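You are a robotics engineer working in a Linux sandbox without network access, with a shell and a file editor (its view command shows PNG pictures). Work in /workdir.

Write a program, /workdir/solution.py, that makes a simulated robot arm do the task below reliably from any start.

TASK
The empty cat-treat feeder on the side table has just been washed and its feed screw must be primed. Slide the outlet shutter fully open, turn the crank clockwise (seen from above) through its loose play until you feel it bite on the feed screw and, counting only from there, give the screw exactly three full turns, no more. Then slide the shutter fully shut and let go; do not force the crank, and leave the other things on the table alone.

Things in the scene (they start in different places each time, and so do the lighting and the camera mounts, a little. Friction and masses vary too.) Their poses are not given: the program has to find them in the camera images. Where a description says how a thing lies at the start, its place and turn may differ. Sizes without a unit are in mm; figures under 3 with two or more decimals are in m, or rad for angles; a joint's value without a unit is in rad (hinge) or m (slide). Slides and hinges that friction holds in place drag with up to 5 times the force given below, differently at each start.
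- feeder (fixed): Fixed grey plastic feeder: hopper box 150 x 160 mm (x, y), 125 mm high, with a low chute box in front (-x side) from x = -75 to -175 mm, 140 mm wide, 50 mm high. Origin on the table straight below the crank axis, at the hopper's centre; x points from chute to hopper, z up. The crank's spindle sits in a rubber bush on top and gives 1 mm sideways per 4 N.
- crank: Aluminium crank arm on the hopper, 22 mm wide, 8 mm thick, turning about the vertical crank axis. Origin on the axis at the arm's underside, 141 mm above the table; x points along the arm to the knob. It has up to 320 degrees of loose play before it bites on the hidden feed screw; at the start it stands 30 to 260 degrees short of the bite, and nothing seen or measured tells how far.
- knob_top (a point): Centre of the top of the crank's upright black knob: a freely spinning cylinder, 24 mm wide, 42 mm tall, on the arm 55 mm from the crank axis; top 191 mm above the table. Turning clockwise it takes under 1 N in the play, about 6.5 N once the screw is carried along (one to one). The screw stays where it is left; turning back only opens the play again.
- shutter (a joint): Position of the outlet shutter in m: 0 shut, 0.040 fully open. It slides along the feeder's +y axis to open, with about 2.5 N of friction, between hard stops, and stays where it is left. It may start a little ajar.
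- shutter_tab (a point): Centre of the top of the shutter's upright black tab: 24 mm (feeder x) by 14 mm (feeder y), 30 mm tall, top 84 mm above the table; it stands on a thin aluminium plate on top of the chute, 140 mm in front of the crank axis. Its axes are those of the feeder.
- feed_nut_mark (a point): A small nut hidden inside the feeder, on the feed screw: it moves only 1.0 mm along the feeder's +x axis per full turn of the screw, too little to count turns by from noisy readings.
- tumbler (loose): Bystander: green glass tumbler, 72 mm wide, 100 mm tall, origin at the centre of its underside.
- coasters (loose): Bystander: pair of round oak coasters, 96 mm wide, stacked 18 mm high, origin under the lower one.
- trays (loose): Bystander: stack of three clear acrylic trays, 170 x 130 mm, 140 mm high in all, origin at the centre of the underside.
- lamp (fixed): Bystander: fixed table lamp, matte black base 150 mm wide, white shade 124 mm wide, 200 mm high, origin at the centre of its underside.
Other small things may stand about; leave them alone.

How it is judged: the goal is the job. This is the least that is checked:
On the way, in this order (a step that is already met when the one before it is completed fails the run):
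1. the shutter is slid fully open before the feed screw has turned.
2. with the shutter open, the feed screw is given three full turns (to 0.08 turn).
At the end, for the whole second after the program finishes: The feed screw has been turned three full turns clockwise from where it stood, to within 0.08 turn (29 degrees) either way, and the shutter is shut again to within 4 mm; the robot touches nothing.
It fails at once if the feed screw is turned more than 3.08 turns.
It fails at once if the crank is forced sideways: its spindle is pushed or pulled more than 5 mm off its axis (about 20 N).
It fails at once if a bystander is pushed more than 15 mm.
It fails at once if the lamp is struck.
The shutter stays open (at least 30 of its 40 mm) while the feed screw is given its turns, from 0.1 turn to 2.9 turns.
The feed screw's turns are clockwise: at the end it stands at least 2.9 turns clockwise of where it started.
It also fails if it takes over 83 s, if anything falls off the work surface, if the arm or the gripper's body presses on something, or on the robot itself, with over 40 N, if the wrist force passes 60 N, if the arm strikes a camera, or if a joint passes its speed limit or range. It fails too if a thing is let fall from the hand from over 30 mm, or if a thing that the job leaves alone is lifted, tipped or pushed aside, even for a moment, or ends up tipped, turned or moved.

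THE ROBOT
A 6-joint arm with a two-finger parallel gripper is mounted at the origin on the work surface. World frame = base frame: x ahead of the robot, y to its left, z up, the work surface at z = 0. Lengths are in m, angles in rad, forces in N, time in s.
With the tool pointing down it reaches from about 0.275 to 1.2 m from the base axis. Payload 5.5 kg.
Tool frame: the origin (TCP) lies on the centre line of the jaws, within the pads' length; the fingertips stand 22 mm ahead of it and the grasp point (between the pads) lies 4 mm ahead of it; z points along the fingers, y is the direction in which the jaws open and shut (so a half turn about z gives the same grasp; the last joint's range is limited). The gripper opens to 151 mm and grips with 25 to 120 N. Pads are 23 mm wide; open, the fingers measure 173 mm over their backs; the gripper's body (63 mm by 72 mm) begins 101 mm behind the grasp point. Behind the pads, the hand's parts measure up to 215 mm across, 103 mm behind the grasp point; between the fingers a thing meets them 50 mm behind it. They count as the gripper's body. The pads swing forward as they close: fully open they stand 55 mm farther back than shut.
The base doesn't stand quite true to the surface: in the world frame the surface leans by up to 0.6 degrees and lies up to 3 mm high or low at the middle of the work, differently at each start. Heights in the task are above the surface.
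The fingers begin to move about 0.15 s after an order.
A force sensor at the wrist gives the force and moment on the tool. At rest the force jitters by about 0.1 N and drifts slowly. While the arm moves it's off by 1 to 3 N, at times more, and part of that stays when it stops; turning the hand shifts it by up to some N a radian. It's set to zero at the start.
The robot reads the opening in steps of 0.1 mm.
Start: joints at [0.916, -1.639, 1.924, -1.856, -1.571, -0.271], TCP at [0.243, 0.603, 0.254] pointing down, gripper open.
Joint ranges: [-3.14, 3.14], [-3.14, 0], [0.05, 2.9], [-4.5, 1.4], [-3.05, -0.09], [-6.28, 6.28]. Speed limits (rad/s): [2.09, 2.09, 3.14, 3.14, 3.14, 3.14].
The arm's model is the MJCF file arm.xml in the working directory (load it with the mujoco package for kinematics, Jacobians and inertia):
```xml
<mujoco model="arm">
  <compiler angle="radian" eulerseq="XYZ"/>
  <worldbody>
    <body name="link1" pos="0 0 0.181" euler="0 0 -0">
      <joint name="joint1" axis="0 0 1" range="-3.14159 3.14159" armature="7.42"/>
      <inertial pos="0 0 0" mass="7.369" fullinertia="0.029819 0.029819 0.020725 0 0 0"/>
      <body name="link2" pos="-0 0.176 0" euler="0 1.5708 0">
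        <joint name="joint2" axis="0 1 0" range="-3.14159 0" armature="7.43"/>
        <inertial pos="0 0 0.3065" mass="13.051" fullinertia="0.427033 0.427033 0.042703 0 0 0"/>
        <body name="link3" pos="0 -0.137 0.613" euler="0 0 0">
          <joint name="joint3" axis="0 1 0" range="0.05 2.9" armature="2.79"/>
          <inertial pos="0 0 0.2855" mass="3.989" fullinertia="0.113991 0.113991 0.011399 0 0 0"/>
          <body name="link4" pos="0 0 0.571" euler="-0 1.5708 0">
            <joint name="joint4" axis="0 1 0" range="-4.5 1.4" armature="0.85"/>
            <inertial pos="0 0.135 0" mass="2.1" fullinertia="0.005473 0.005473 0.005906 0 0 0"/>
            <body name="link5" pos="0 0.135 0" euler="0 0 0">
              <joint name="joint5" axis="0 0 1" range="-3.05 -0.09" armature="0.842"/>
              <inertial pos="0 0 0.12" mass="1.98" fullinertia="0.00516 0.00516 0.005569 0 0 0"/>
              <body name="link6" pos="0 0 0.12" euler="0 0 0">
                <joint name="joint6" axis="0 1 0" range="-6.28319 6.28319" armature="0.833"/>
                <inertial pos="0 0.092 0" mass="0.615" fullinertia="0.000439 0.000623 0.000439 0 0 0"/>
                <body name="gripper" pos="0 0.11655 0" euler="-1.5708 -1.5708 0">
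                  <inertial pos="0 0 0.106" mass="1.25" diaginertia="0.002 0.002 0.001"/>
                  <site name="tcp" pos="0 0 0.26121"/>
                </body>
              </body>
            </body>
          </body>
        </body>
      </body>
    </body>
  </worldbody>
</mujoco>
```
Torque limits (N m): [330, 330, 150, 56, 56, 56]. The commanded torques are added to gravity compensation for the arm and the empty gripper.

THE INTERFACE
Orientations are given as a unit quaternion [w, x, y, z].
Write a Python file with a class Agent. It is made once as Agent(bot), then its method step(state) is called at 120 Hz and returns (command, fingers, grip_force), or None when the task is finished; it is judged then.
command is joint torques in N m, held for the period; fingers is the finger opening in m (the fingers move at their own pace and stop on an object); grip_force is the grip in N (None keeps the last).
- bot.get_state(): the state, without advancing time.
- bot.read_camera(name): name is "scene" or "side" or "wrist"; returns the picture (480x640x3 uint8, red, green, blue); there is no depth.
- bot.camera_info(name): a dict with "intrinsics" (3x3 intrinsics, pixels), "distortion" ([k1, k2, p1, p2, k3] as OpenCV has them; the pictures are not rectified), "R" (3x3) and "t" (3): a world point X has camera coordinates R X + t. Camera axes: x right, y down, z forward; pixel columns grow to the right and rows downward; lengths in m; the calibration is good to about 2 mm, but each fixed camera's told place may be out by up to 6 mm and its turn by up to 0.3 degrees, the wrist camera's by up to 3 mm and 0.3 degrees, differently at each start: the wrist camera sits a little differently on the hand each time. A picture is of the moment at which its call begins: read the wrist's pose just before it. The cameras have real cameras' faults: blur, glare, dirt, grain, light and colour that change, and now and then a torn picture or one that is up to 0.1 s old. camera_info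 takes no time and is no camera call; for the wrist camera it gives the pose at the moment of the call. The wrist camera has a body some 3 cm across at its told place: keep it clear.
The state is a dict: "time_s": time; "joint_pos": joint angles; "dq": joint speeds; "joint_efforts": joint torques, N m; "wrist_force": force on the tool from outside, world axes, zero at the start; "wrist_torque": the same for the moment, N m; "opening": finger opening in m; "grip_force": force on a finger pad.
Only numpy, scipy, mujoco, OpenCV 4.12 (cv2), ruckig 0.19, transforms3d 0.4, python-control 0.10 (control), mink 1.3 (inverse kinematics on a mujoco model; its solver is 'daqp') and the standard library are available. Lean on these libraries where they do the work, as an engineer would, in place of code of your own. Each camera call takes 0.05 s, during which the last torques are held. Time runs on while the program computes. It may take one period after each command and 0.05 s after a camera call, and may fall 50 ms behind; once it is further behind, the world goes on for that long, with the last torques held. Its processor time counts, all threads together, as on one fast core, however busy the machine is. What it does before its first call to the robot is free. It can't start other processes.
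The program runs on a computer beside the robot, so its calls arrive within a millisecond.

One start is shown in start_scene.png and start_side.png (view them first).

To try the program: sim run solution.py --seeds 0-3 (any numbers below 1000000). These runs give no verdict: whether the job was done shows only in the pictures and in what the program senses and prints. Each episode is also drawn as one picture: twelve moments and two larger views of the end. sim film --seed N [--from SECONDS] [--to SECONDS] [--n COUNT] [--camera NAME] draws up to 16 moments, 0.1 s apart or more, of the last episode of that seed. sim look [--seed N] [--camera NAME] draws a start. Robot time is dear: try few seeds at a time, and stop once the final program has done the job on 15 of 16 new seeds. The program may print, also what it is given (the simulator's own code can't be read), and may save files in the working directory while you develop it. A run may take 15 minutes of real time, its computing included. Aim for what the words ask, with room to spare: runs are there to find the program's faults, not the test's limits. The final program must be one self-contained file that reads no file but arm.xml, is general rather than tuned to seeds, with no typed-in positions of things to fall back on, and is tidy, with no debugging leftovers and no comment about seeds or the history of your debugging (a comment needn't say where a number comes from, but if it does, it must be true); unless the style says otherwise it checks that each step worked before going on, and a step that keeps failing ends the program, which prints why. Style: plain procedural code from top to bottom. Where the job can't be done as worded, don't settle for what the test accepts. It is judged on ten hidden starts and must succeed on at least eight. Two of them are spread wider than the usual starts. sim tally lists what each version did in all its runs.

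View /workdir/start_scene.png

View /workdir/start_side.png

```bash
cd /workdir; ls -la; sim --help; nproc; cat arm.xml | head -50
```

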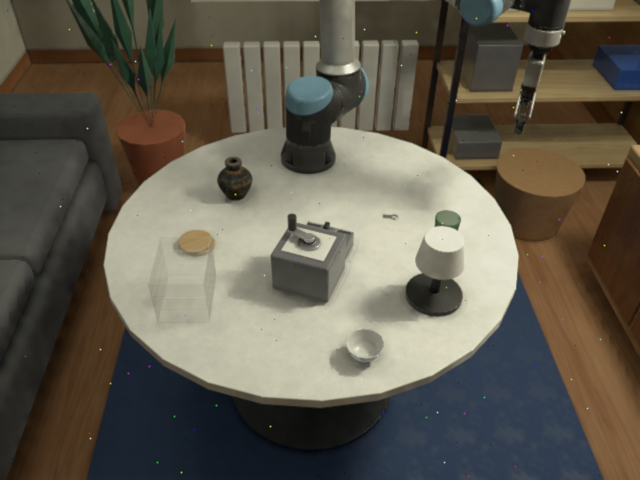

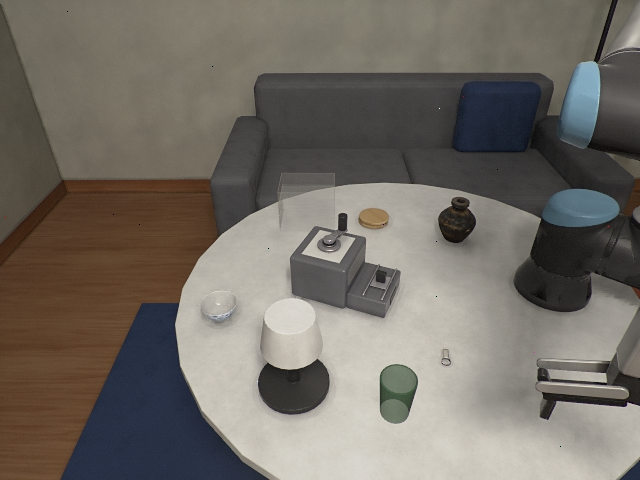

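```text
total 676
drwxr-xr-x  3 agent agent   4096 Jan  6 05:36 .
drwxr-xr-x 23 root  root    4096 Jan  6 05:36 ..
-rw-r--r--  1 agent agent   1917 Jan  1  1970 arm.xml
drwxr-xr-x  2 agent agent   4096 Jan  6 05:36 pics
-rw-r--r--  1 agent agent 304026 Jan  1  1970 start_scene.png
-rw-r--r--  1 agent agent 365922 Jan  1  1970 start_side.png
usage: sim [-h] {run,look,film,tally} ...

positional arguments:
  {run,look,film,tally}

options:
  -h, --help            show this help message and exit
4
<mujoco model="arm">
  <compiler angle="radian" eulerseq="XYZ"/>
  <worldbody>
    <body name="link1" pos="0 0 0.181" euler="0 0 -0">
      <joint name="joint1" axis="0 0 1" range="-3.14159 3.14159" armature="7.42"/>
      <inertial pos="0 0 0" mass="7.369" fullinertia="0.029819 0.029819 0.020725 0 0 0"/>
      <body name="link2" pos="-0 0.176 0" euler="0 1.5708 0">
        <joint name="joint2" axis="0 1 0" range="-3.14159 0" armature="7.43"/>
        <inertial pos="0 0 0.3065" mass="13.051" fullinertia="0.427033 0.427033 0.042703 0 0 0"/>
        <body name="link3" pos="0 -0.137 0.613" euler="0 0 0">
          <joint name="joint3" axis="0 1 0" range="0.05 2.9" armature="2.79"/>
          <inertial pos="0 0 0.2855" mass="3.989" fullinertia="0.113991 0.113991 0.011399 0 0 0"/>
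          <body name="link4" pos="0 0 0.571" euler="-0 1.5708 0">
            <joint name="joint4" axis="0 1 0" range="-4.5 1.4" armature="0.85"/>
            <inertial pos="0 0.135 0" mass="2.1" fullinertia="0.005473 0.005473 0.005906 0 0 0"/>
            <body name="link5" pos="0 0.135 0" euler="0 0 0">
              <joint name="joint5" axis="0 0 1" range="-3.05 -0.09" armature="0.842"/>
              <inertial pos="0 0 0.12" mass="1.98" fullinertia="0.00516 0.00516 0.005569 0 0 0"/>
              <body name="link6" pos="0 0 0.12" euler="0 0 0">
                <joint name="joint6" axis="0 1 0" range="-6.28319 6.28319" armature="0.833"/>
                <inertial pos="0 0.092 0" mass="0.615" fullinertia="0.000439 0.000623 0.000439 0 0 0"/>
                <body name="gripper" pos="0 0.11655 0" euler="-1.5708 -1.5708 0">
                  <inertial pos="0 0 0.106" mass="1.25" diaginertia="0.002 0.002 0.001"/>
                  <site name="tcp" pos="0 0 0.26121"/>
                </body>
              </body>
            </body>
          </body>
        </body>
      </body>
    </body>
  </worldbody>
</mujoco>
```

```bash
cd /workdir; sim run --help; sim look --help; sim film --help; ls pics; for s in 1 2 3 4 5 6; do sim look --seed $s; done; ls pics
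```

```text
usage: sim run [-h] [--seeds SEEDS] [--film] program

positional arguments:
  program

options:
  -h, --help     show this help message and exit
  --seeds SEEDS
  --film
usage: sim look [-h] [--seed SEED] [--camera CAMERA]

options:
  -h, --help       show this help message and exit
  --seed SEED
  --camera CAMERA
usage: sim film [-h] [--seed SEED] [--from START] [--to STOP] [--n N]
                [--camera CAMERA]

options:
  -h, --help       show this help message and exit
  --seed SEED
  --from START
  --to STOP
  --n N
  --camera CAMERA
picture: /workdir/pics/look_1.png
picture: /workdir/pics/look_2.png
picture: /workdir/pics/look_3.png
picture: /workdir/pics/look_4.png
picture: /workdir/pics/look_5.png
picture: /workdir/pics/look_6.png
look_1.png
look_2.png
look_3.png
look_4.png
look_5.png
look_6.png
```

```bash
cd /workdir; python3 -c "
import cv2,numpy as np
im=[cv2.imread(f'pics/look_{i}.png') for i in range(1,7)]
print(im[0].shape)
cv2.imwrite('m.png',np.vstack([np.hstack(im[i:i+2]) for i in (0,2,4)]))"
```

View /workdir/m.png

```text
(480, 640, 3)
```

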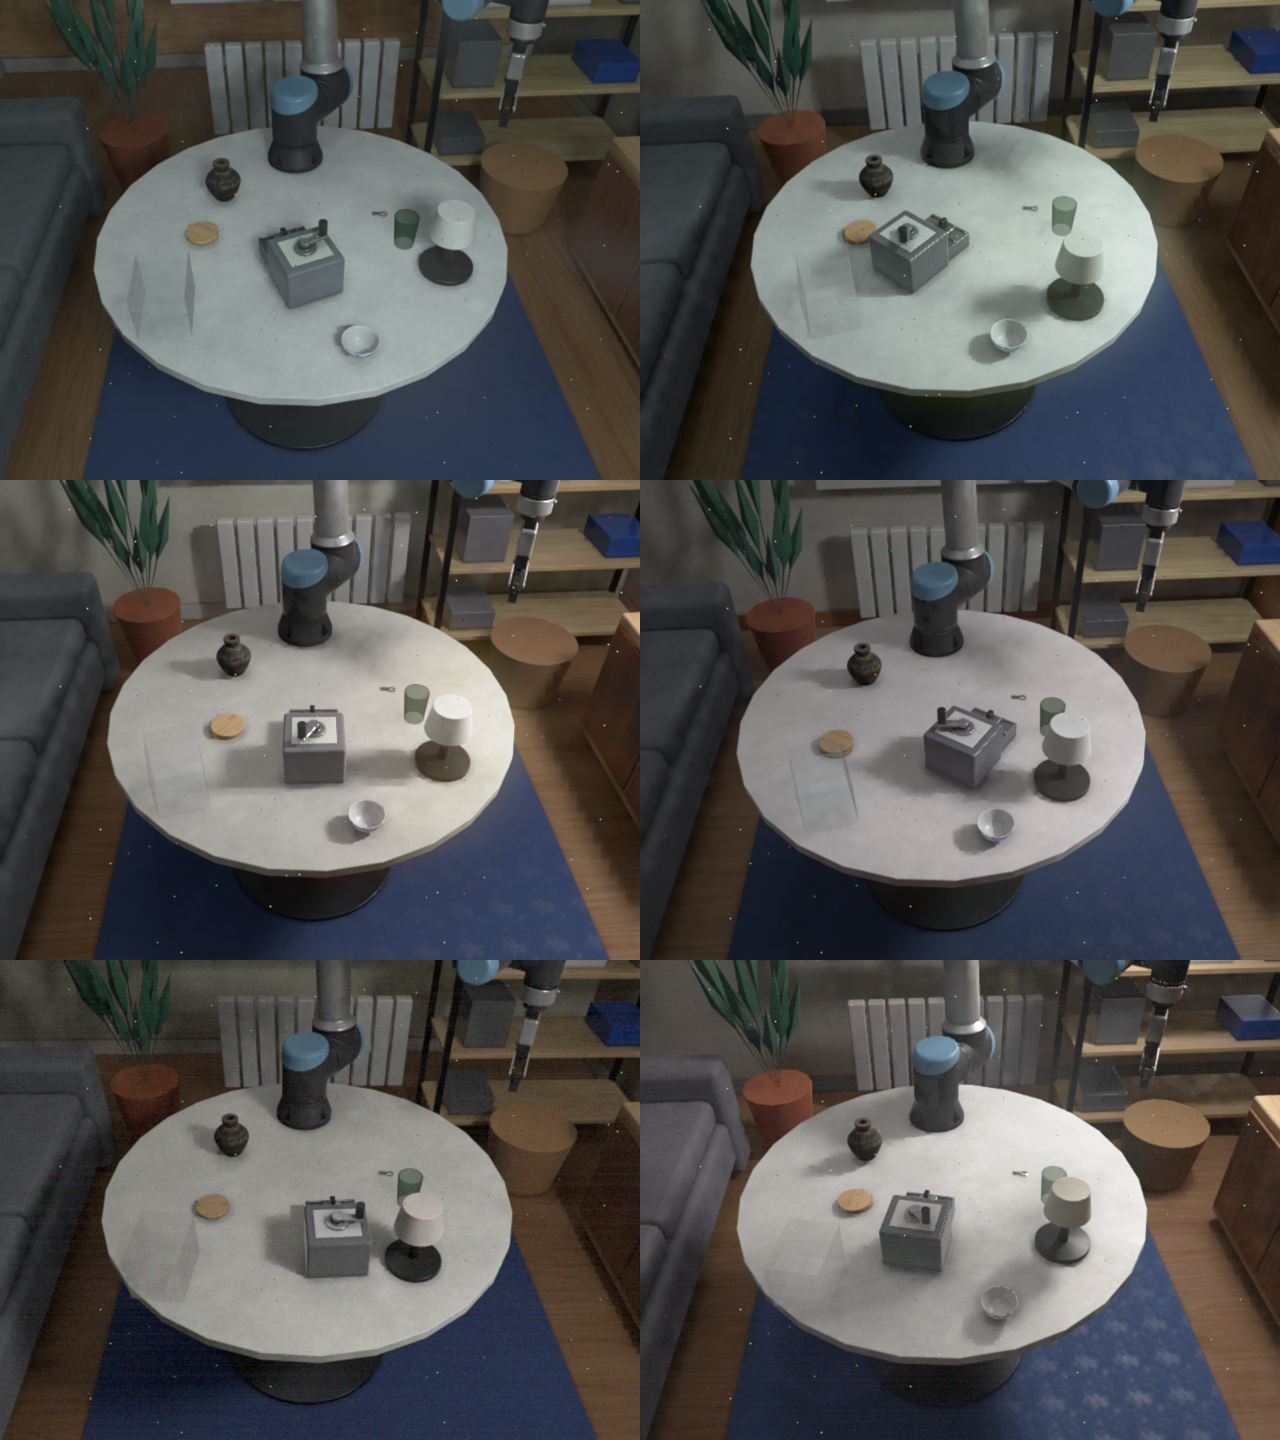

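```bash
cd /workdir; mkdir -p dev; cat > dev/info.py <<'E'
import numpy as np, cv2
np.set_printoptions(precision=4,suppress=True)
class Agent:
    def __init__(s,bot):
        s.bot=bot
        print(bot.get_state())
        for n in ("scene","side","wrist"):
            c=bot.camera_info(n); print(n,c, -np.array(c['R']).T@np.array(c['t']))
        cv2.imwrite('dev/w0.png',bot.read_camera('wrist')[...,::-1])
    def step(s,st): return None
E
sim run dev/info.py --seeds 0; ls dev pics; python3 -c "
import mujoco,numpy as np
m=mujoco.MjModel.from_xml_path('arm.xml');d=mujoco.MjData(m);d.qpos[:]=[0.916, -1.639, 1.924, -1.856, -1.571, -0.271];mujoco.mj_forward(m,d);print(d.site_xpos,d.site_xmat.reshape(3,3))"
```

```text
seed 0: ran (1.35 s)
  peaks (forces smoothed over 0.04 s; joint_speed as a share of its limit): {'wrist_N': 0.49, 'joint_speed': 0.0}
  printed:
    {'time_s': 0.0, 'joint_pos': array([ 0.916 , -1.6383,  1.9252, -1.856 , -1.5708, -0.271 ]), 'dq': array([ 0.0011, -0.0007, -0.0023, -0.001 , -0.0019, -0.0001]), 'joint_efforts': array([ -0.0013, -40.8324, -47.1102,  -4.5125,  -0.0126,   0.002 ]), 'wrist_force': array([0., 0., 0.]), 'wrist_torque': array([-0.    , -0.0005,  0.0003]), 'grip_force': 0.0, 'opening': 0.150795}
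    scene {'intrinsics': array([[611.7333,   0.    , 316.2067],
           [  0.    , 611.4533, 243.4067],
           [  0.    ,   0.    ,   1.    ]]), 'distortion': array([0., 0., 0., 0., 0.]), 'R': array([[ 0.0562,  0.9984,  0.0115],
           [ 0.6705, -0.0292, -0.7414],
           [-0.7398,  0.0494, -0.671 ]]), 't': array([-0.0542, -0.2994,  2.1265])} [ 1.777  -0.0597  1.2056]
    side {'intrinsics': array([[463.1133,   0.    , 319.7067],
           [  0.    , 462.9133, 245.06  ],
           [  0.    ,   0.    ,   1.    ]]), 'distortion': array([-0.0074, -0.0532, -0.0006,  0.    ,  0.0362]), 'R': array([[-0.9998, -0.0021,  0.0175],
           [-0.0156,  0.5662, -0.8241],
           [-0.0082, -0.8243, -0.5662]]), 't': array([0.6053, 0.1161, 1.226 ])} [0.6171 0.9461 0.7792]
    wrist {'intrinsics': array([[430.8133,   0.    , 319.5   ],
           [  0.    , 431.4267, 239.5   ],
           [  0.    ,   0.    ,   1.    ]]), 'distortion': array([-0.0606,  0.06  ,  0.    ,  0.    ,  0.    ]), 'R': array([[ 0.9271, -0.3747,  0.0009],
           [-0.3499, -0.8649,  0.36  ],
           [-0.1341, -0.3341, -0.933 ]]), 't': array([0.008 , 0.5343, 0.694 ])} [0.2727 0.697  0.4551]
1 run
dev:
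info.py
w0.png

pics:
look_1.png
look_2.png
look_3.png
look_4.png
look_5.png
look_6.png
[[0.24344466 0.60265517 0.2542956 ]] [[ 3.74439896e-01  9.27251144e-01  2.84516427e-04]
 [ 9.27251177e-01 -3.74439919e-01  3.03089997e-05]
 [ 1.34638363e-04  2.52469293e-04 -9.99999959e-01]]
```

```bash
cd /workdir; cat > dev/base.py <<'E'
import numpy as np, cv2, mujoco, pickle, os, time
np.set_printoptions(precision=4,suppress=True,linewidth=200)
DT=1/120
MODEL=mujoco.MjModel.from_xml_path('arm.xml'); DATA=mujoco.MjData(MODEL)
def kin(q,dq=None):
    DATA.qpos[:]=q; DATA.qvel[:]=0 if dq is None else dq
    mujoco.mj_forward(MODEL,DATA)
    J=np.zeros((6,6)); mujoco.mj_jacSite(MODEL,DATA,J[:3],J[3:],0)
    M=np.zeros((6,6))
    for i in range(6): mujoco.mj_mulM(MODEL,DATA,M[i],np.eye(6)[i])
    return DATA.site_xpos[0].copy(),DATA.site_xmat[0].reshape(3,3).copy(),J,M
def down(y): return np.array([[np.cos(y),np.sin(y),0],[np.sin(y),-np.cos(y),0],[0,0,-1]])
def ik(q,p,R):
    q=q.copy()
    for _ in range(30):
        x,Rx,J,M=kin(q)
        e=np.r_[p-x,cv2.Rodrigues(R@Rx.T)[0].ravel()]
        q+=np.linalg.solve(J,e*min(1,.3/(np.linalg.norm(e)+1e-9)))
    return q
class Agent:
    def __init__(s,bot):
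        s.bot=bot; s.g=s.run(); s.log=[]; s.shots=[]
    def step(s,st):
        s.st=st
        return next(s.g,None)
    def servo(s,q,dq,ddq):
        st=s.st; x,R,J,M=kin(st['joint_pos'])
        w=22
        s.I+=DT*(q-st['joint_pos'])
        tau=M@(ddq+w*w*(q-st['joint_pos'])+2*.8*w*(dq-st['dq'])+w*w*4*s.I)
        s.log.append(np.r_[st['time_s'],q,dq,ddq,st['joint_pos'],st['dq'],tau,st['wrist_force'],st['wrist_torque'],st['joint_efforts'],st['opening']])
        return tau,s.f,40
    def move(s,q1,T):
        q0=s.q; t0=s.st['time_s']
        while s.st['time_s']<t0+T+.4:
            u=min(1,(s.st['time_s']-t0)/T); d=q1-q0
            yield s.servo(q0+d*(10*u**3-15*u**4+6*u**5),d*30*u*u*(1-u)**2/T,d*60*u*(1-u)*(1-2*u)/T/T)
        s.q=q1
    def shot(s,n):
        c=s.bot.camera_info(n); s.shots.append((n,c,s.bot.read_camera(n),s.st['joint_pos']))
        for _ in range(10): yield s.servo(s.q,0*s.q,0*s.q)
    def run(s):
        s.q=s.st['joint_pos'].copy(); s.I=np.zeros(6); s.f=.15
        for n in ('scene','side')*2: yield from s.shot(n)
        yield from s.move(ik(s.q,np.array([.3,.55,.38]),down(1.1)),1)
        for p,y in (([.62,0,.38],0),([.62,0,.28],0),([.66,0,.30],1.2),([.66,0,.30],-1.2)):
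            yield from s.move(ik(s.q,np.array(p),down(y)),2)
            yield from s.shot('wrist')
        k=len([f for f in os.listdir('dev') if f.startswith('d_')])
        pickle.dump((s.shots,np.array(s.log)),open(f'dev/d_{k}_{os.getpid()}.pk','wb'))
E
sim run dev/base.py --seeds 0-1; ls dev; python3 -c "
import pickle,glob,cv2,numpy as np
rows=[]
for f in sorted(glob.glob('dev/d_*')):
    sh,l=pickle.load(open(f,'rb'))
    w=[s[2][...,::-1] for s in sh if s[0]=='wrist']
    rows+= [np.hstack(w[:2]),np.hstack(w[2:])]
cv2.imwrite('m.png',np.vstack(rows))"
```

View /workdir/m.png

```text
seed 0: ran (13.37 s)
  peaks (forces smoothed over 0.04 s; joint_speed as a share of its limit): {'wrist_N': 1.84, 'joint_speed': 0.71}
seed 1: ran (13.37 s)
  peaks (forces smoothed over 0.04 s; joint_speed as a share of its limit): {'wrist_N': 1.83, 'joint_speed': 0.71}
seed 0 drawn, picture: /workdir/pics/film_3_0.png
seed 1 drawn, picture: /workdir/pics/film_3_1.png
2 run
base.py
d_0_1391.pk
d_1_1392.pk
info.py
w0.png
```

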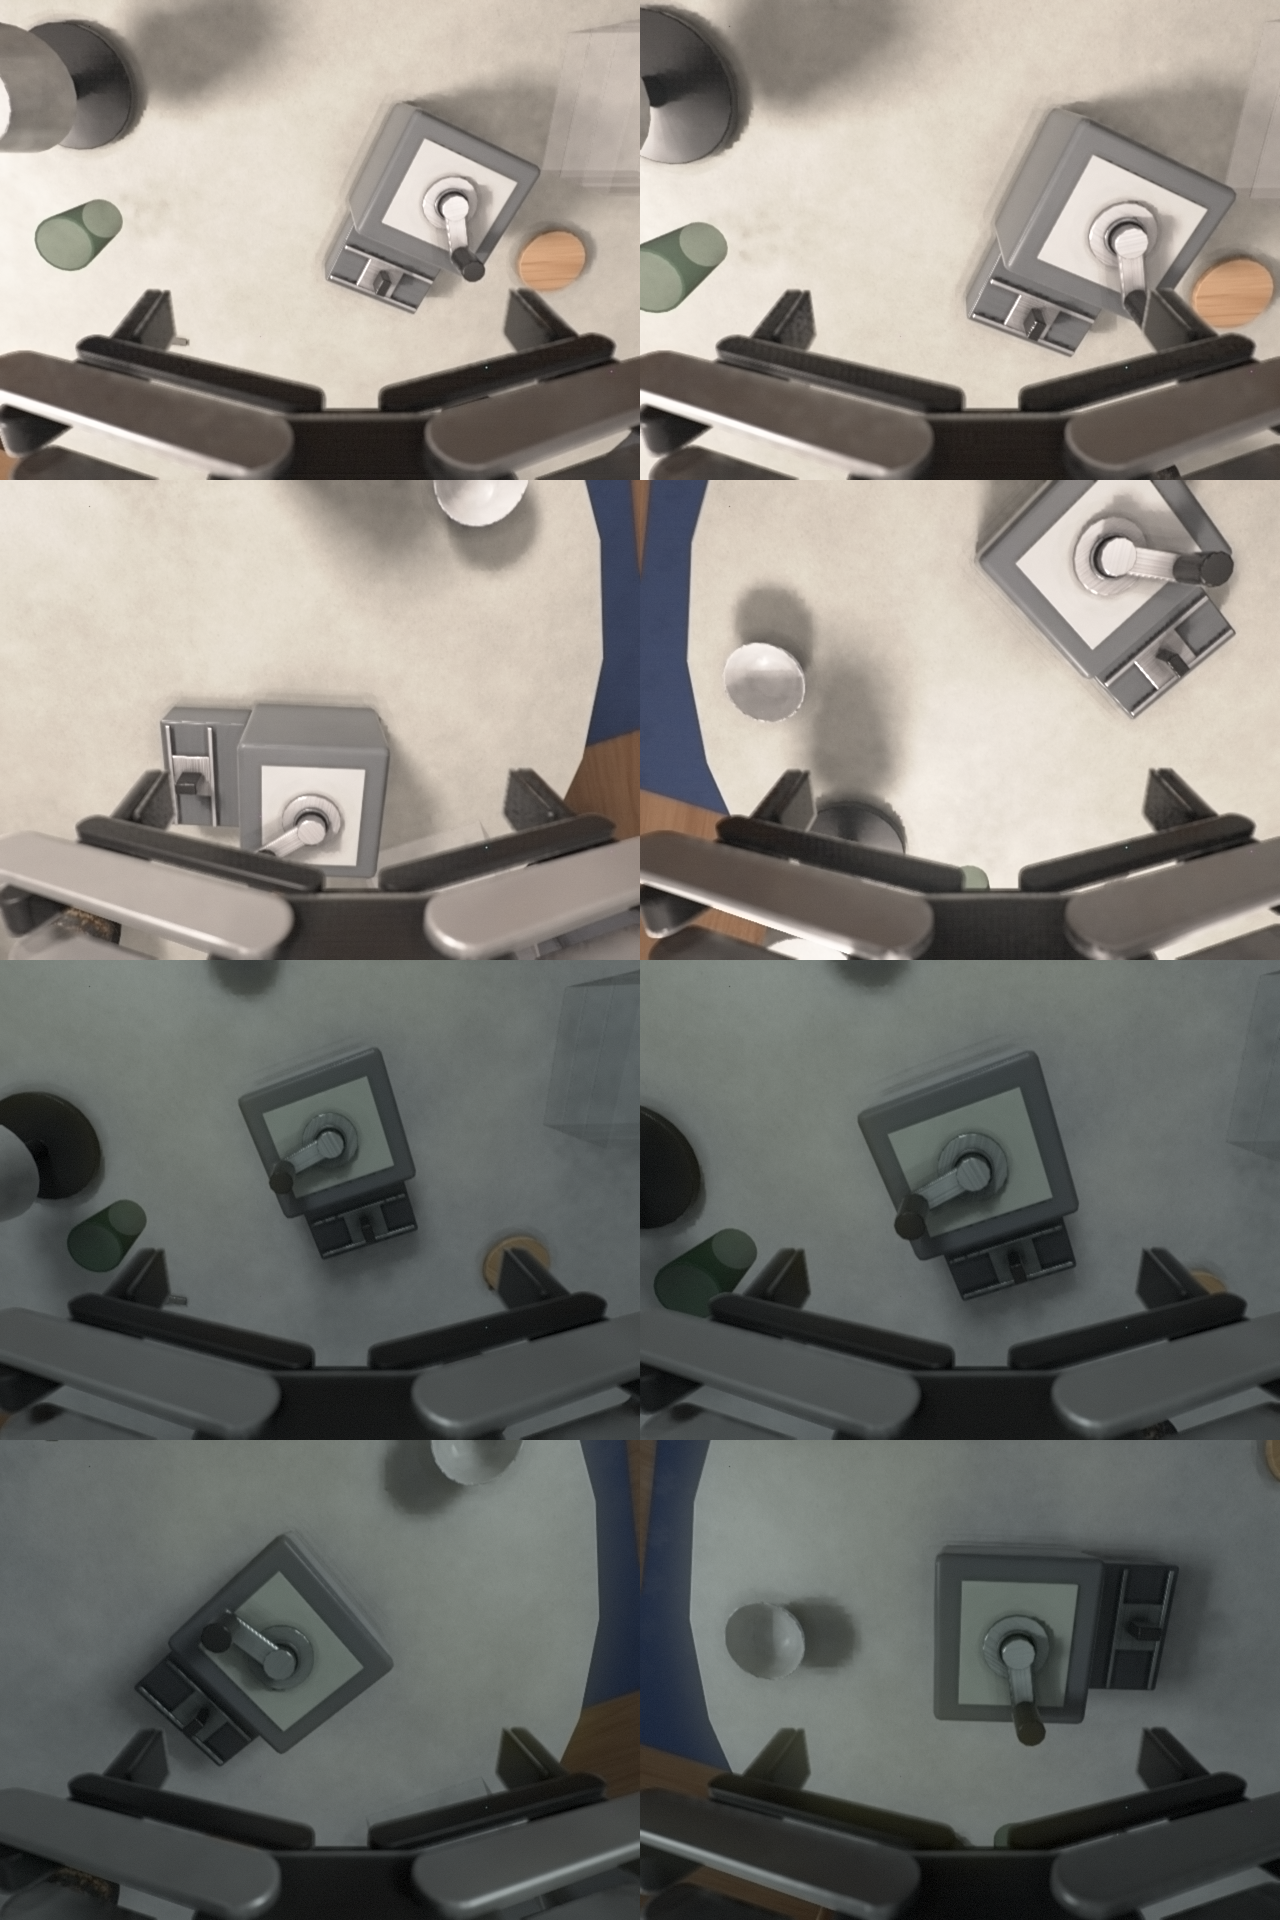

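```bash
cd /workdir; cat > dev/v.py <<'E'
import pickle,glob,cv2,numpy as np
np.set_printoptions(precision=4,suppress=True,linewidth=200)
def proj(c,P):
    P=np.asarray(P,float);X=P@c['R'].T+c['t'];x=X[...,0]/X[...,2];y=X[...,1]/X[...,2]
    k1,k2,p1,p2,k3=c['distortion'];r=x*x+y*y;g=1+r*(k1+r*(k2+r*k3));K=c['intrinsics']
    return np.stack([K[0,0]*(x*g+2*p1*x*y+p2*(r+2*x*x))+K[0,2],K[1,1]*(y*g+p1*(r+2*y*y)+2*p2*x*y)+K[1,2]],-1)
def rect(c,im,o,z,n=400,s=.001,yaw=0):
    a=(np.arange(n)-n/2)*s;U,V=np.meshgrid(a,-a)
    X=o[0]+U*np.cos(yaw)-V*np.sin(yaw);Y=o[1]+U*np.sin(yaw)+V*np.cos(yaw)
    uv=proj(c,np.stack([X,Y,X*0+z],-1)).astype('f4')
    return cv2.remap(im,uv[...,0],uv[...,1],cv2.INTER_CUBIC)
if __name__=='__main__':
  rows=[]
  for f,o in zip(sorted(glob.glob('dev/d_*')),([.65,-.17],[.68,0])):
    sh,l=pickle.load(open(f,'rb'))
    r=[rect(s[1],s[2][...,::-1],o,.125) for s in sh[2:]]
    r=[cv2.convertScaleAbs(x,alpha=240/np.percentile(x,99)) for x in r]
    rows+=[np.hstack(r[:3]),np.hstack(r[3:])]
  cv2.imwrite('m.png',np.vstack(rows))
  import matplotlib; matplotlib.use('Agg'); import matplotlib.pyplot as P
  _,a=P.subplots(4,figsize=(14,12))
  a[0].plot(l[:,0],l[:,1:7]-l[:,19:25]);a[1].plot(l[:,0],l[:,31:37]);a[2].plot(l[:,0],l[:,37:40]);a[3].plot(l[:,0],l[:,25:31]);P.savefig('p.png')
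E
python3 dev/v.py
```

View /workdir/m.png

View /workdir/p.png

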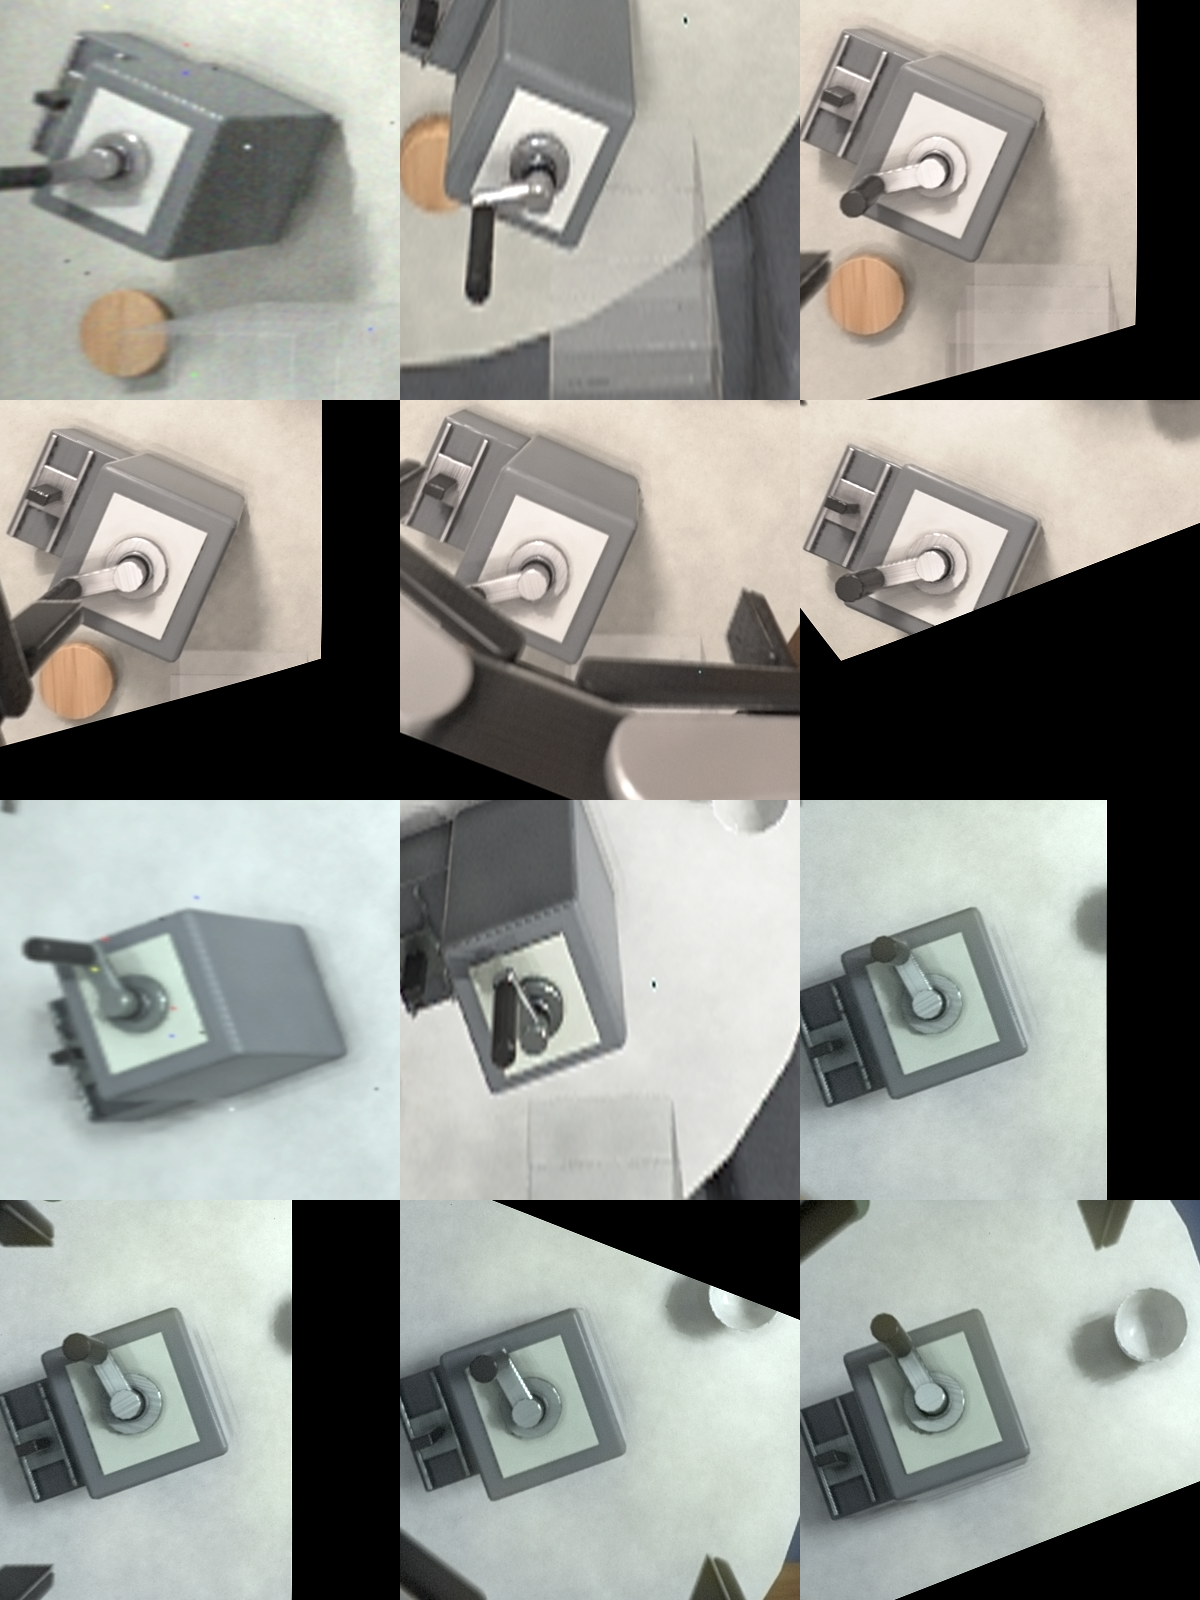

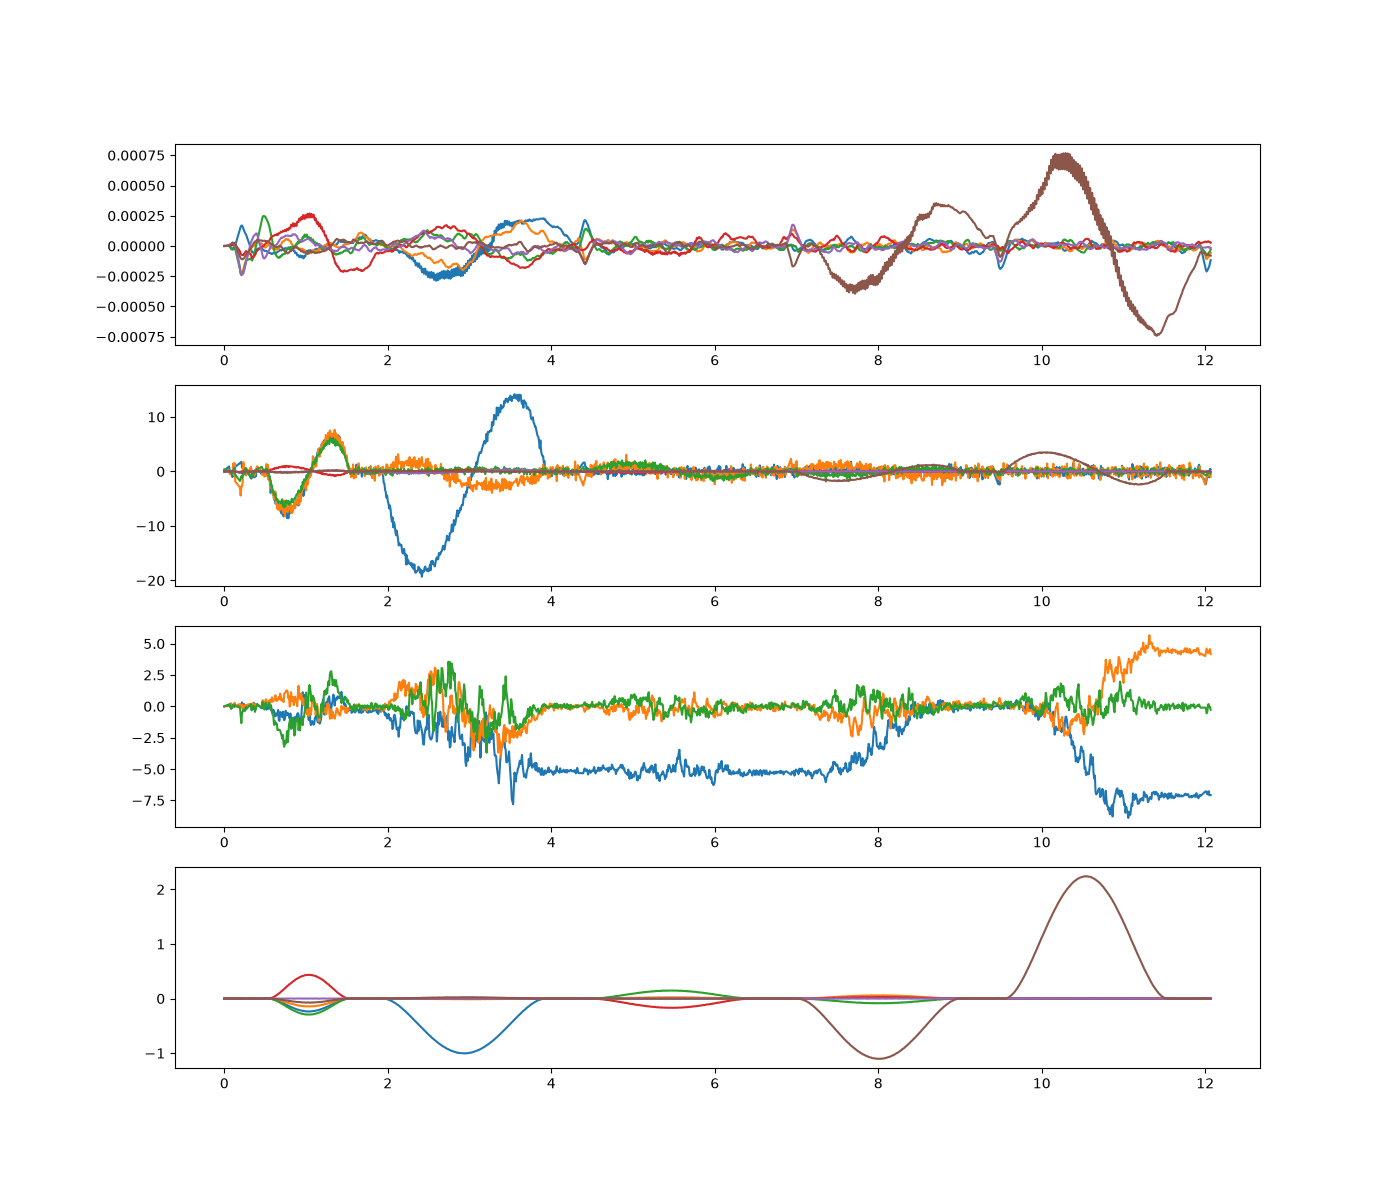

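```bash
cd /workdir; cat > dev/fixed.py <<'E'
import numpy as np, pickle, os
class Agent:
    def __init__(s,bot):
        sh=[(n,bot.camera_info(n),bot.read_camera(n)) for n in ('scene','side')*3]
        k=len([f for f in os.listdir('dev') if f.startswith('f_')])
        pickle.dump(sh,open(f'dev/f_{k:02d}_{os.getpid()}.pk','wb'))
    def step(s,st): return None
E
sim run dev/fixed.py --seeds 2-17 | grep -c ran
cat > dev/meas.py <<'E'
from v import *
from scipy.optimize import least_squares
from scipy.ndimage import map_coordinates
def fit(c,im,p):
    g=cv2.GaussianBlur(cv2.cvtColor(im,cv2.COLOR_RGB2GRAY).astype('f4'),(0,0),.8)
    p=np.array(p,float)
    for it in range(4):
        R=np.array([[np.cos(p[2]),-np.sin(p[2])],[np.sin(p[2]),np.cos(p[2])]])
        N=np.repeat([[1,0],[-1,0],[0,1],[0,-1]],20,0);t=np.tile(np.linspace(-.85,.85,20),4)
        L=(N+np.abs(N[:,::-1])*t[:,None])*p[3:5]
        s=np.linspace(-.008,.008,65)
        W=(L[:,None]+s[None,:,None]*N[:,None])@R.T+p[:2]
        uv=proj(c,np.dstack([W,W[...,0]*0+.125]));pr=map_coordinates(g,[uv[...,1],uv[...,0]],order=3)
        k=np.argmin(np.gradient(pr,axis=1),1);E=W[np.arange(80),k]
        def res(p):
            R=np.array([[np.cos(p[2]),-np.sin(p[2])],[np.sin(p[2]),np.cos(p[2])]])
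            return (((E-p[:2])@R)*N).sum(1)-np.abs(N)@p[3:5]
        p=least_squares(res,p,loss='cauchy',f_scale=.0005,x_scale=[1,1,20,1,1]).x
    return p
rows=[]
for f,p in zip(sorted(glob.glob('dev/d_*')),([.59,-.137,-.42,.052,.058],[.613,-.003,.33,.052,.058])):
    sh,l=pickle.load(open(f,'rb'));r=[]
    for s in sh[4:]:
        q=fit(s[1],s[2],p);print(q)
        o=q[:2]-.14*np.array([np.cos(q[2]),np.sin(q[2])])
        x=rect(s[1],s[2][...,::-1],o,.084,n=360,s=.0005,yaw=q[2]);x=cv2.convertScaleAbs(x,alpha=240/np.percentile(x,99))
        cv2.rectangle(x,(180-24,220-14),(180+24,220+14),(0,0,255));r.append(x)
    rows.append(np.hstack(r))
cv2.imwrite('m.png',np.vstack(rows))
E
PYTHONPATH=dev python3 dev/meas.py
```

View /workdir/m.png

```text
16
Traceback (most recent call last):
  File "/workdir/dev/meas.py", line 1, in <module>
    from v import *
  File "/workdir/dev/v.py", line 1, in <module>
    import pickle,glob,cv2,numpy as np
ModuleNotFoundError: No module named 'cv2'
```

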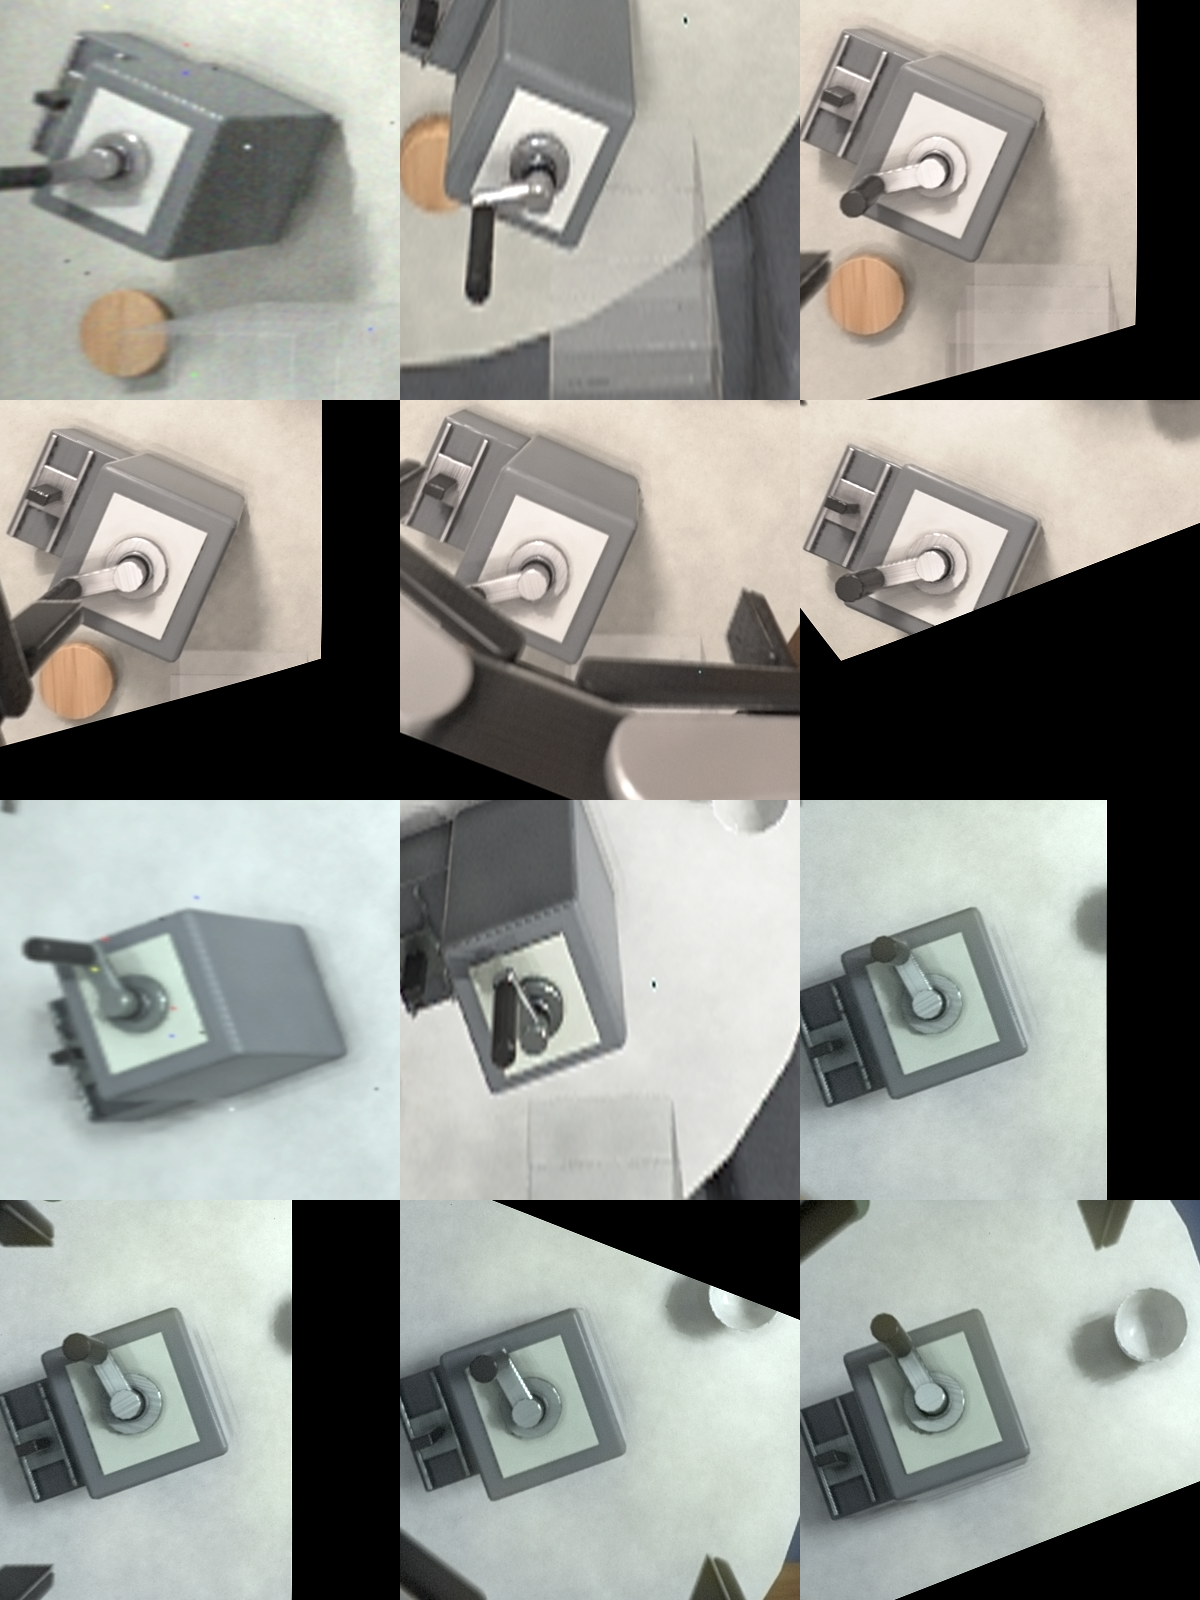

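```bash
cd /workdir; python3 dev/meas.py
```

View /workdir/m.png

```text
[ 0.587  -0.135  -0.4157  0.0507  0.0583]
[ 0.5868 -0.1358 -0.4151  0.0509  0.0585]
[ 0.5884 -0.1382 -0.4182  0.0509  0.0586]
[ 0.5877 -0.1327 -0.4153  0.0509  0.0583]
[ 0.6122 -0.003   0.3421  0.0506  0.0579]
[ 0.6122 -0.0031  0.3435  0.0508  0.058 ]
[ 0.6115 -0.0062  0.3426  0.0507  0.0581]
[ 0.6148 -0.0024  0.3409  0.0506  0.0581]
```

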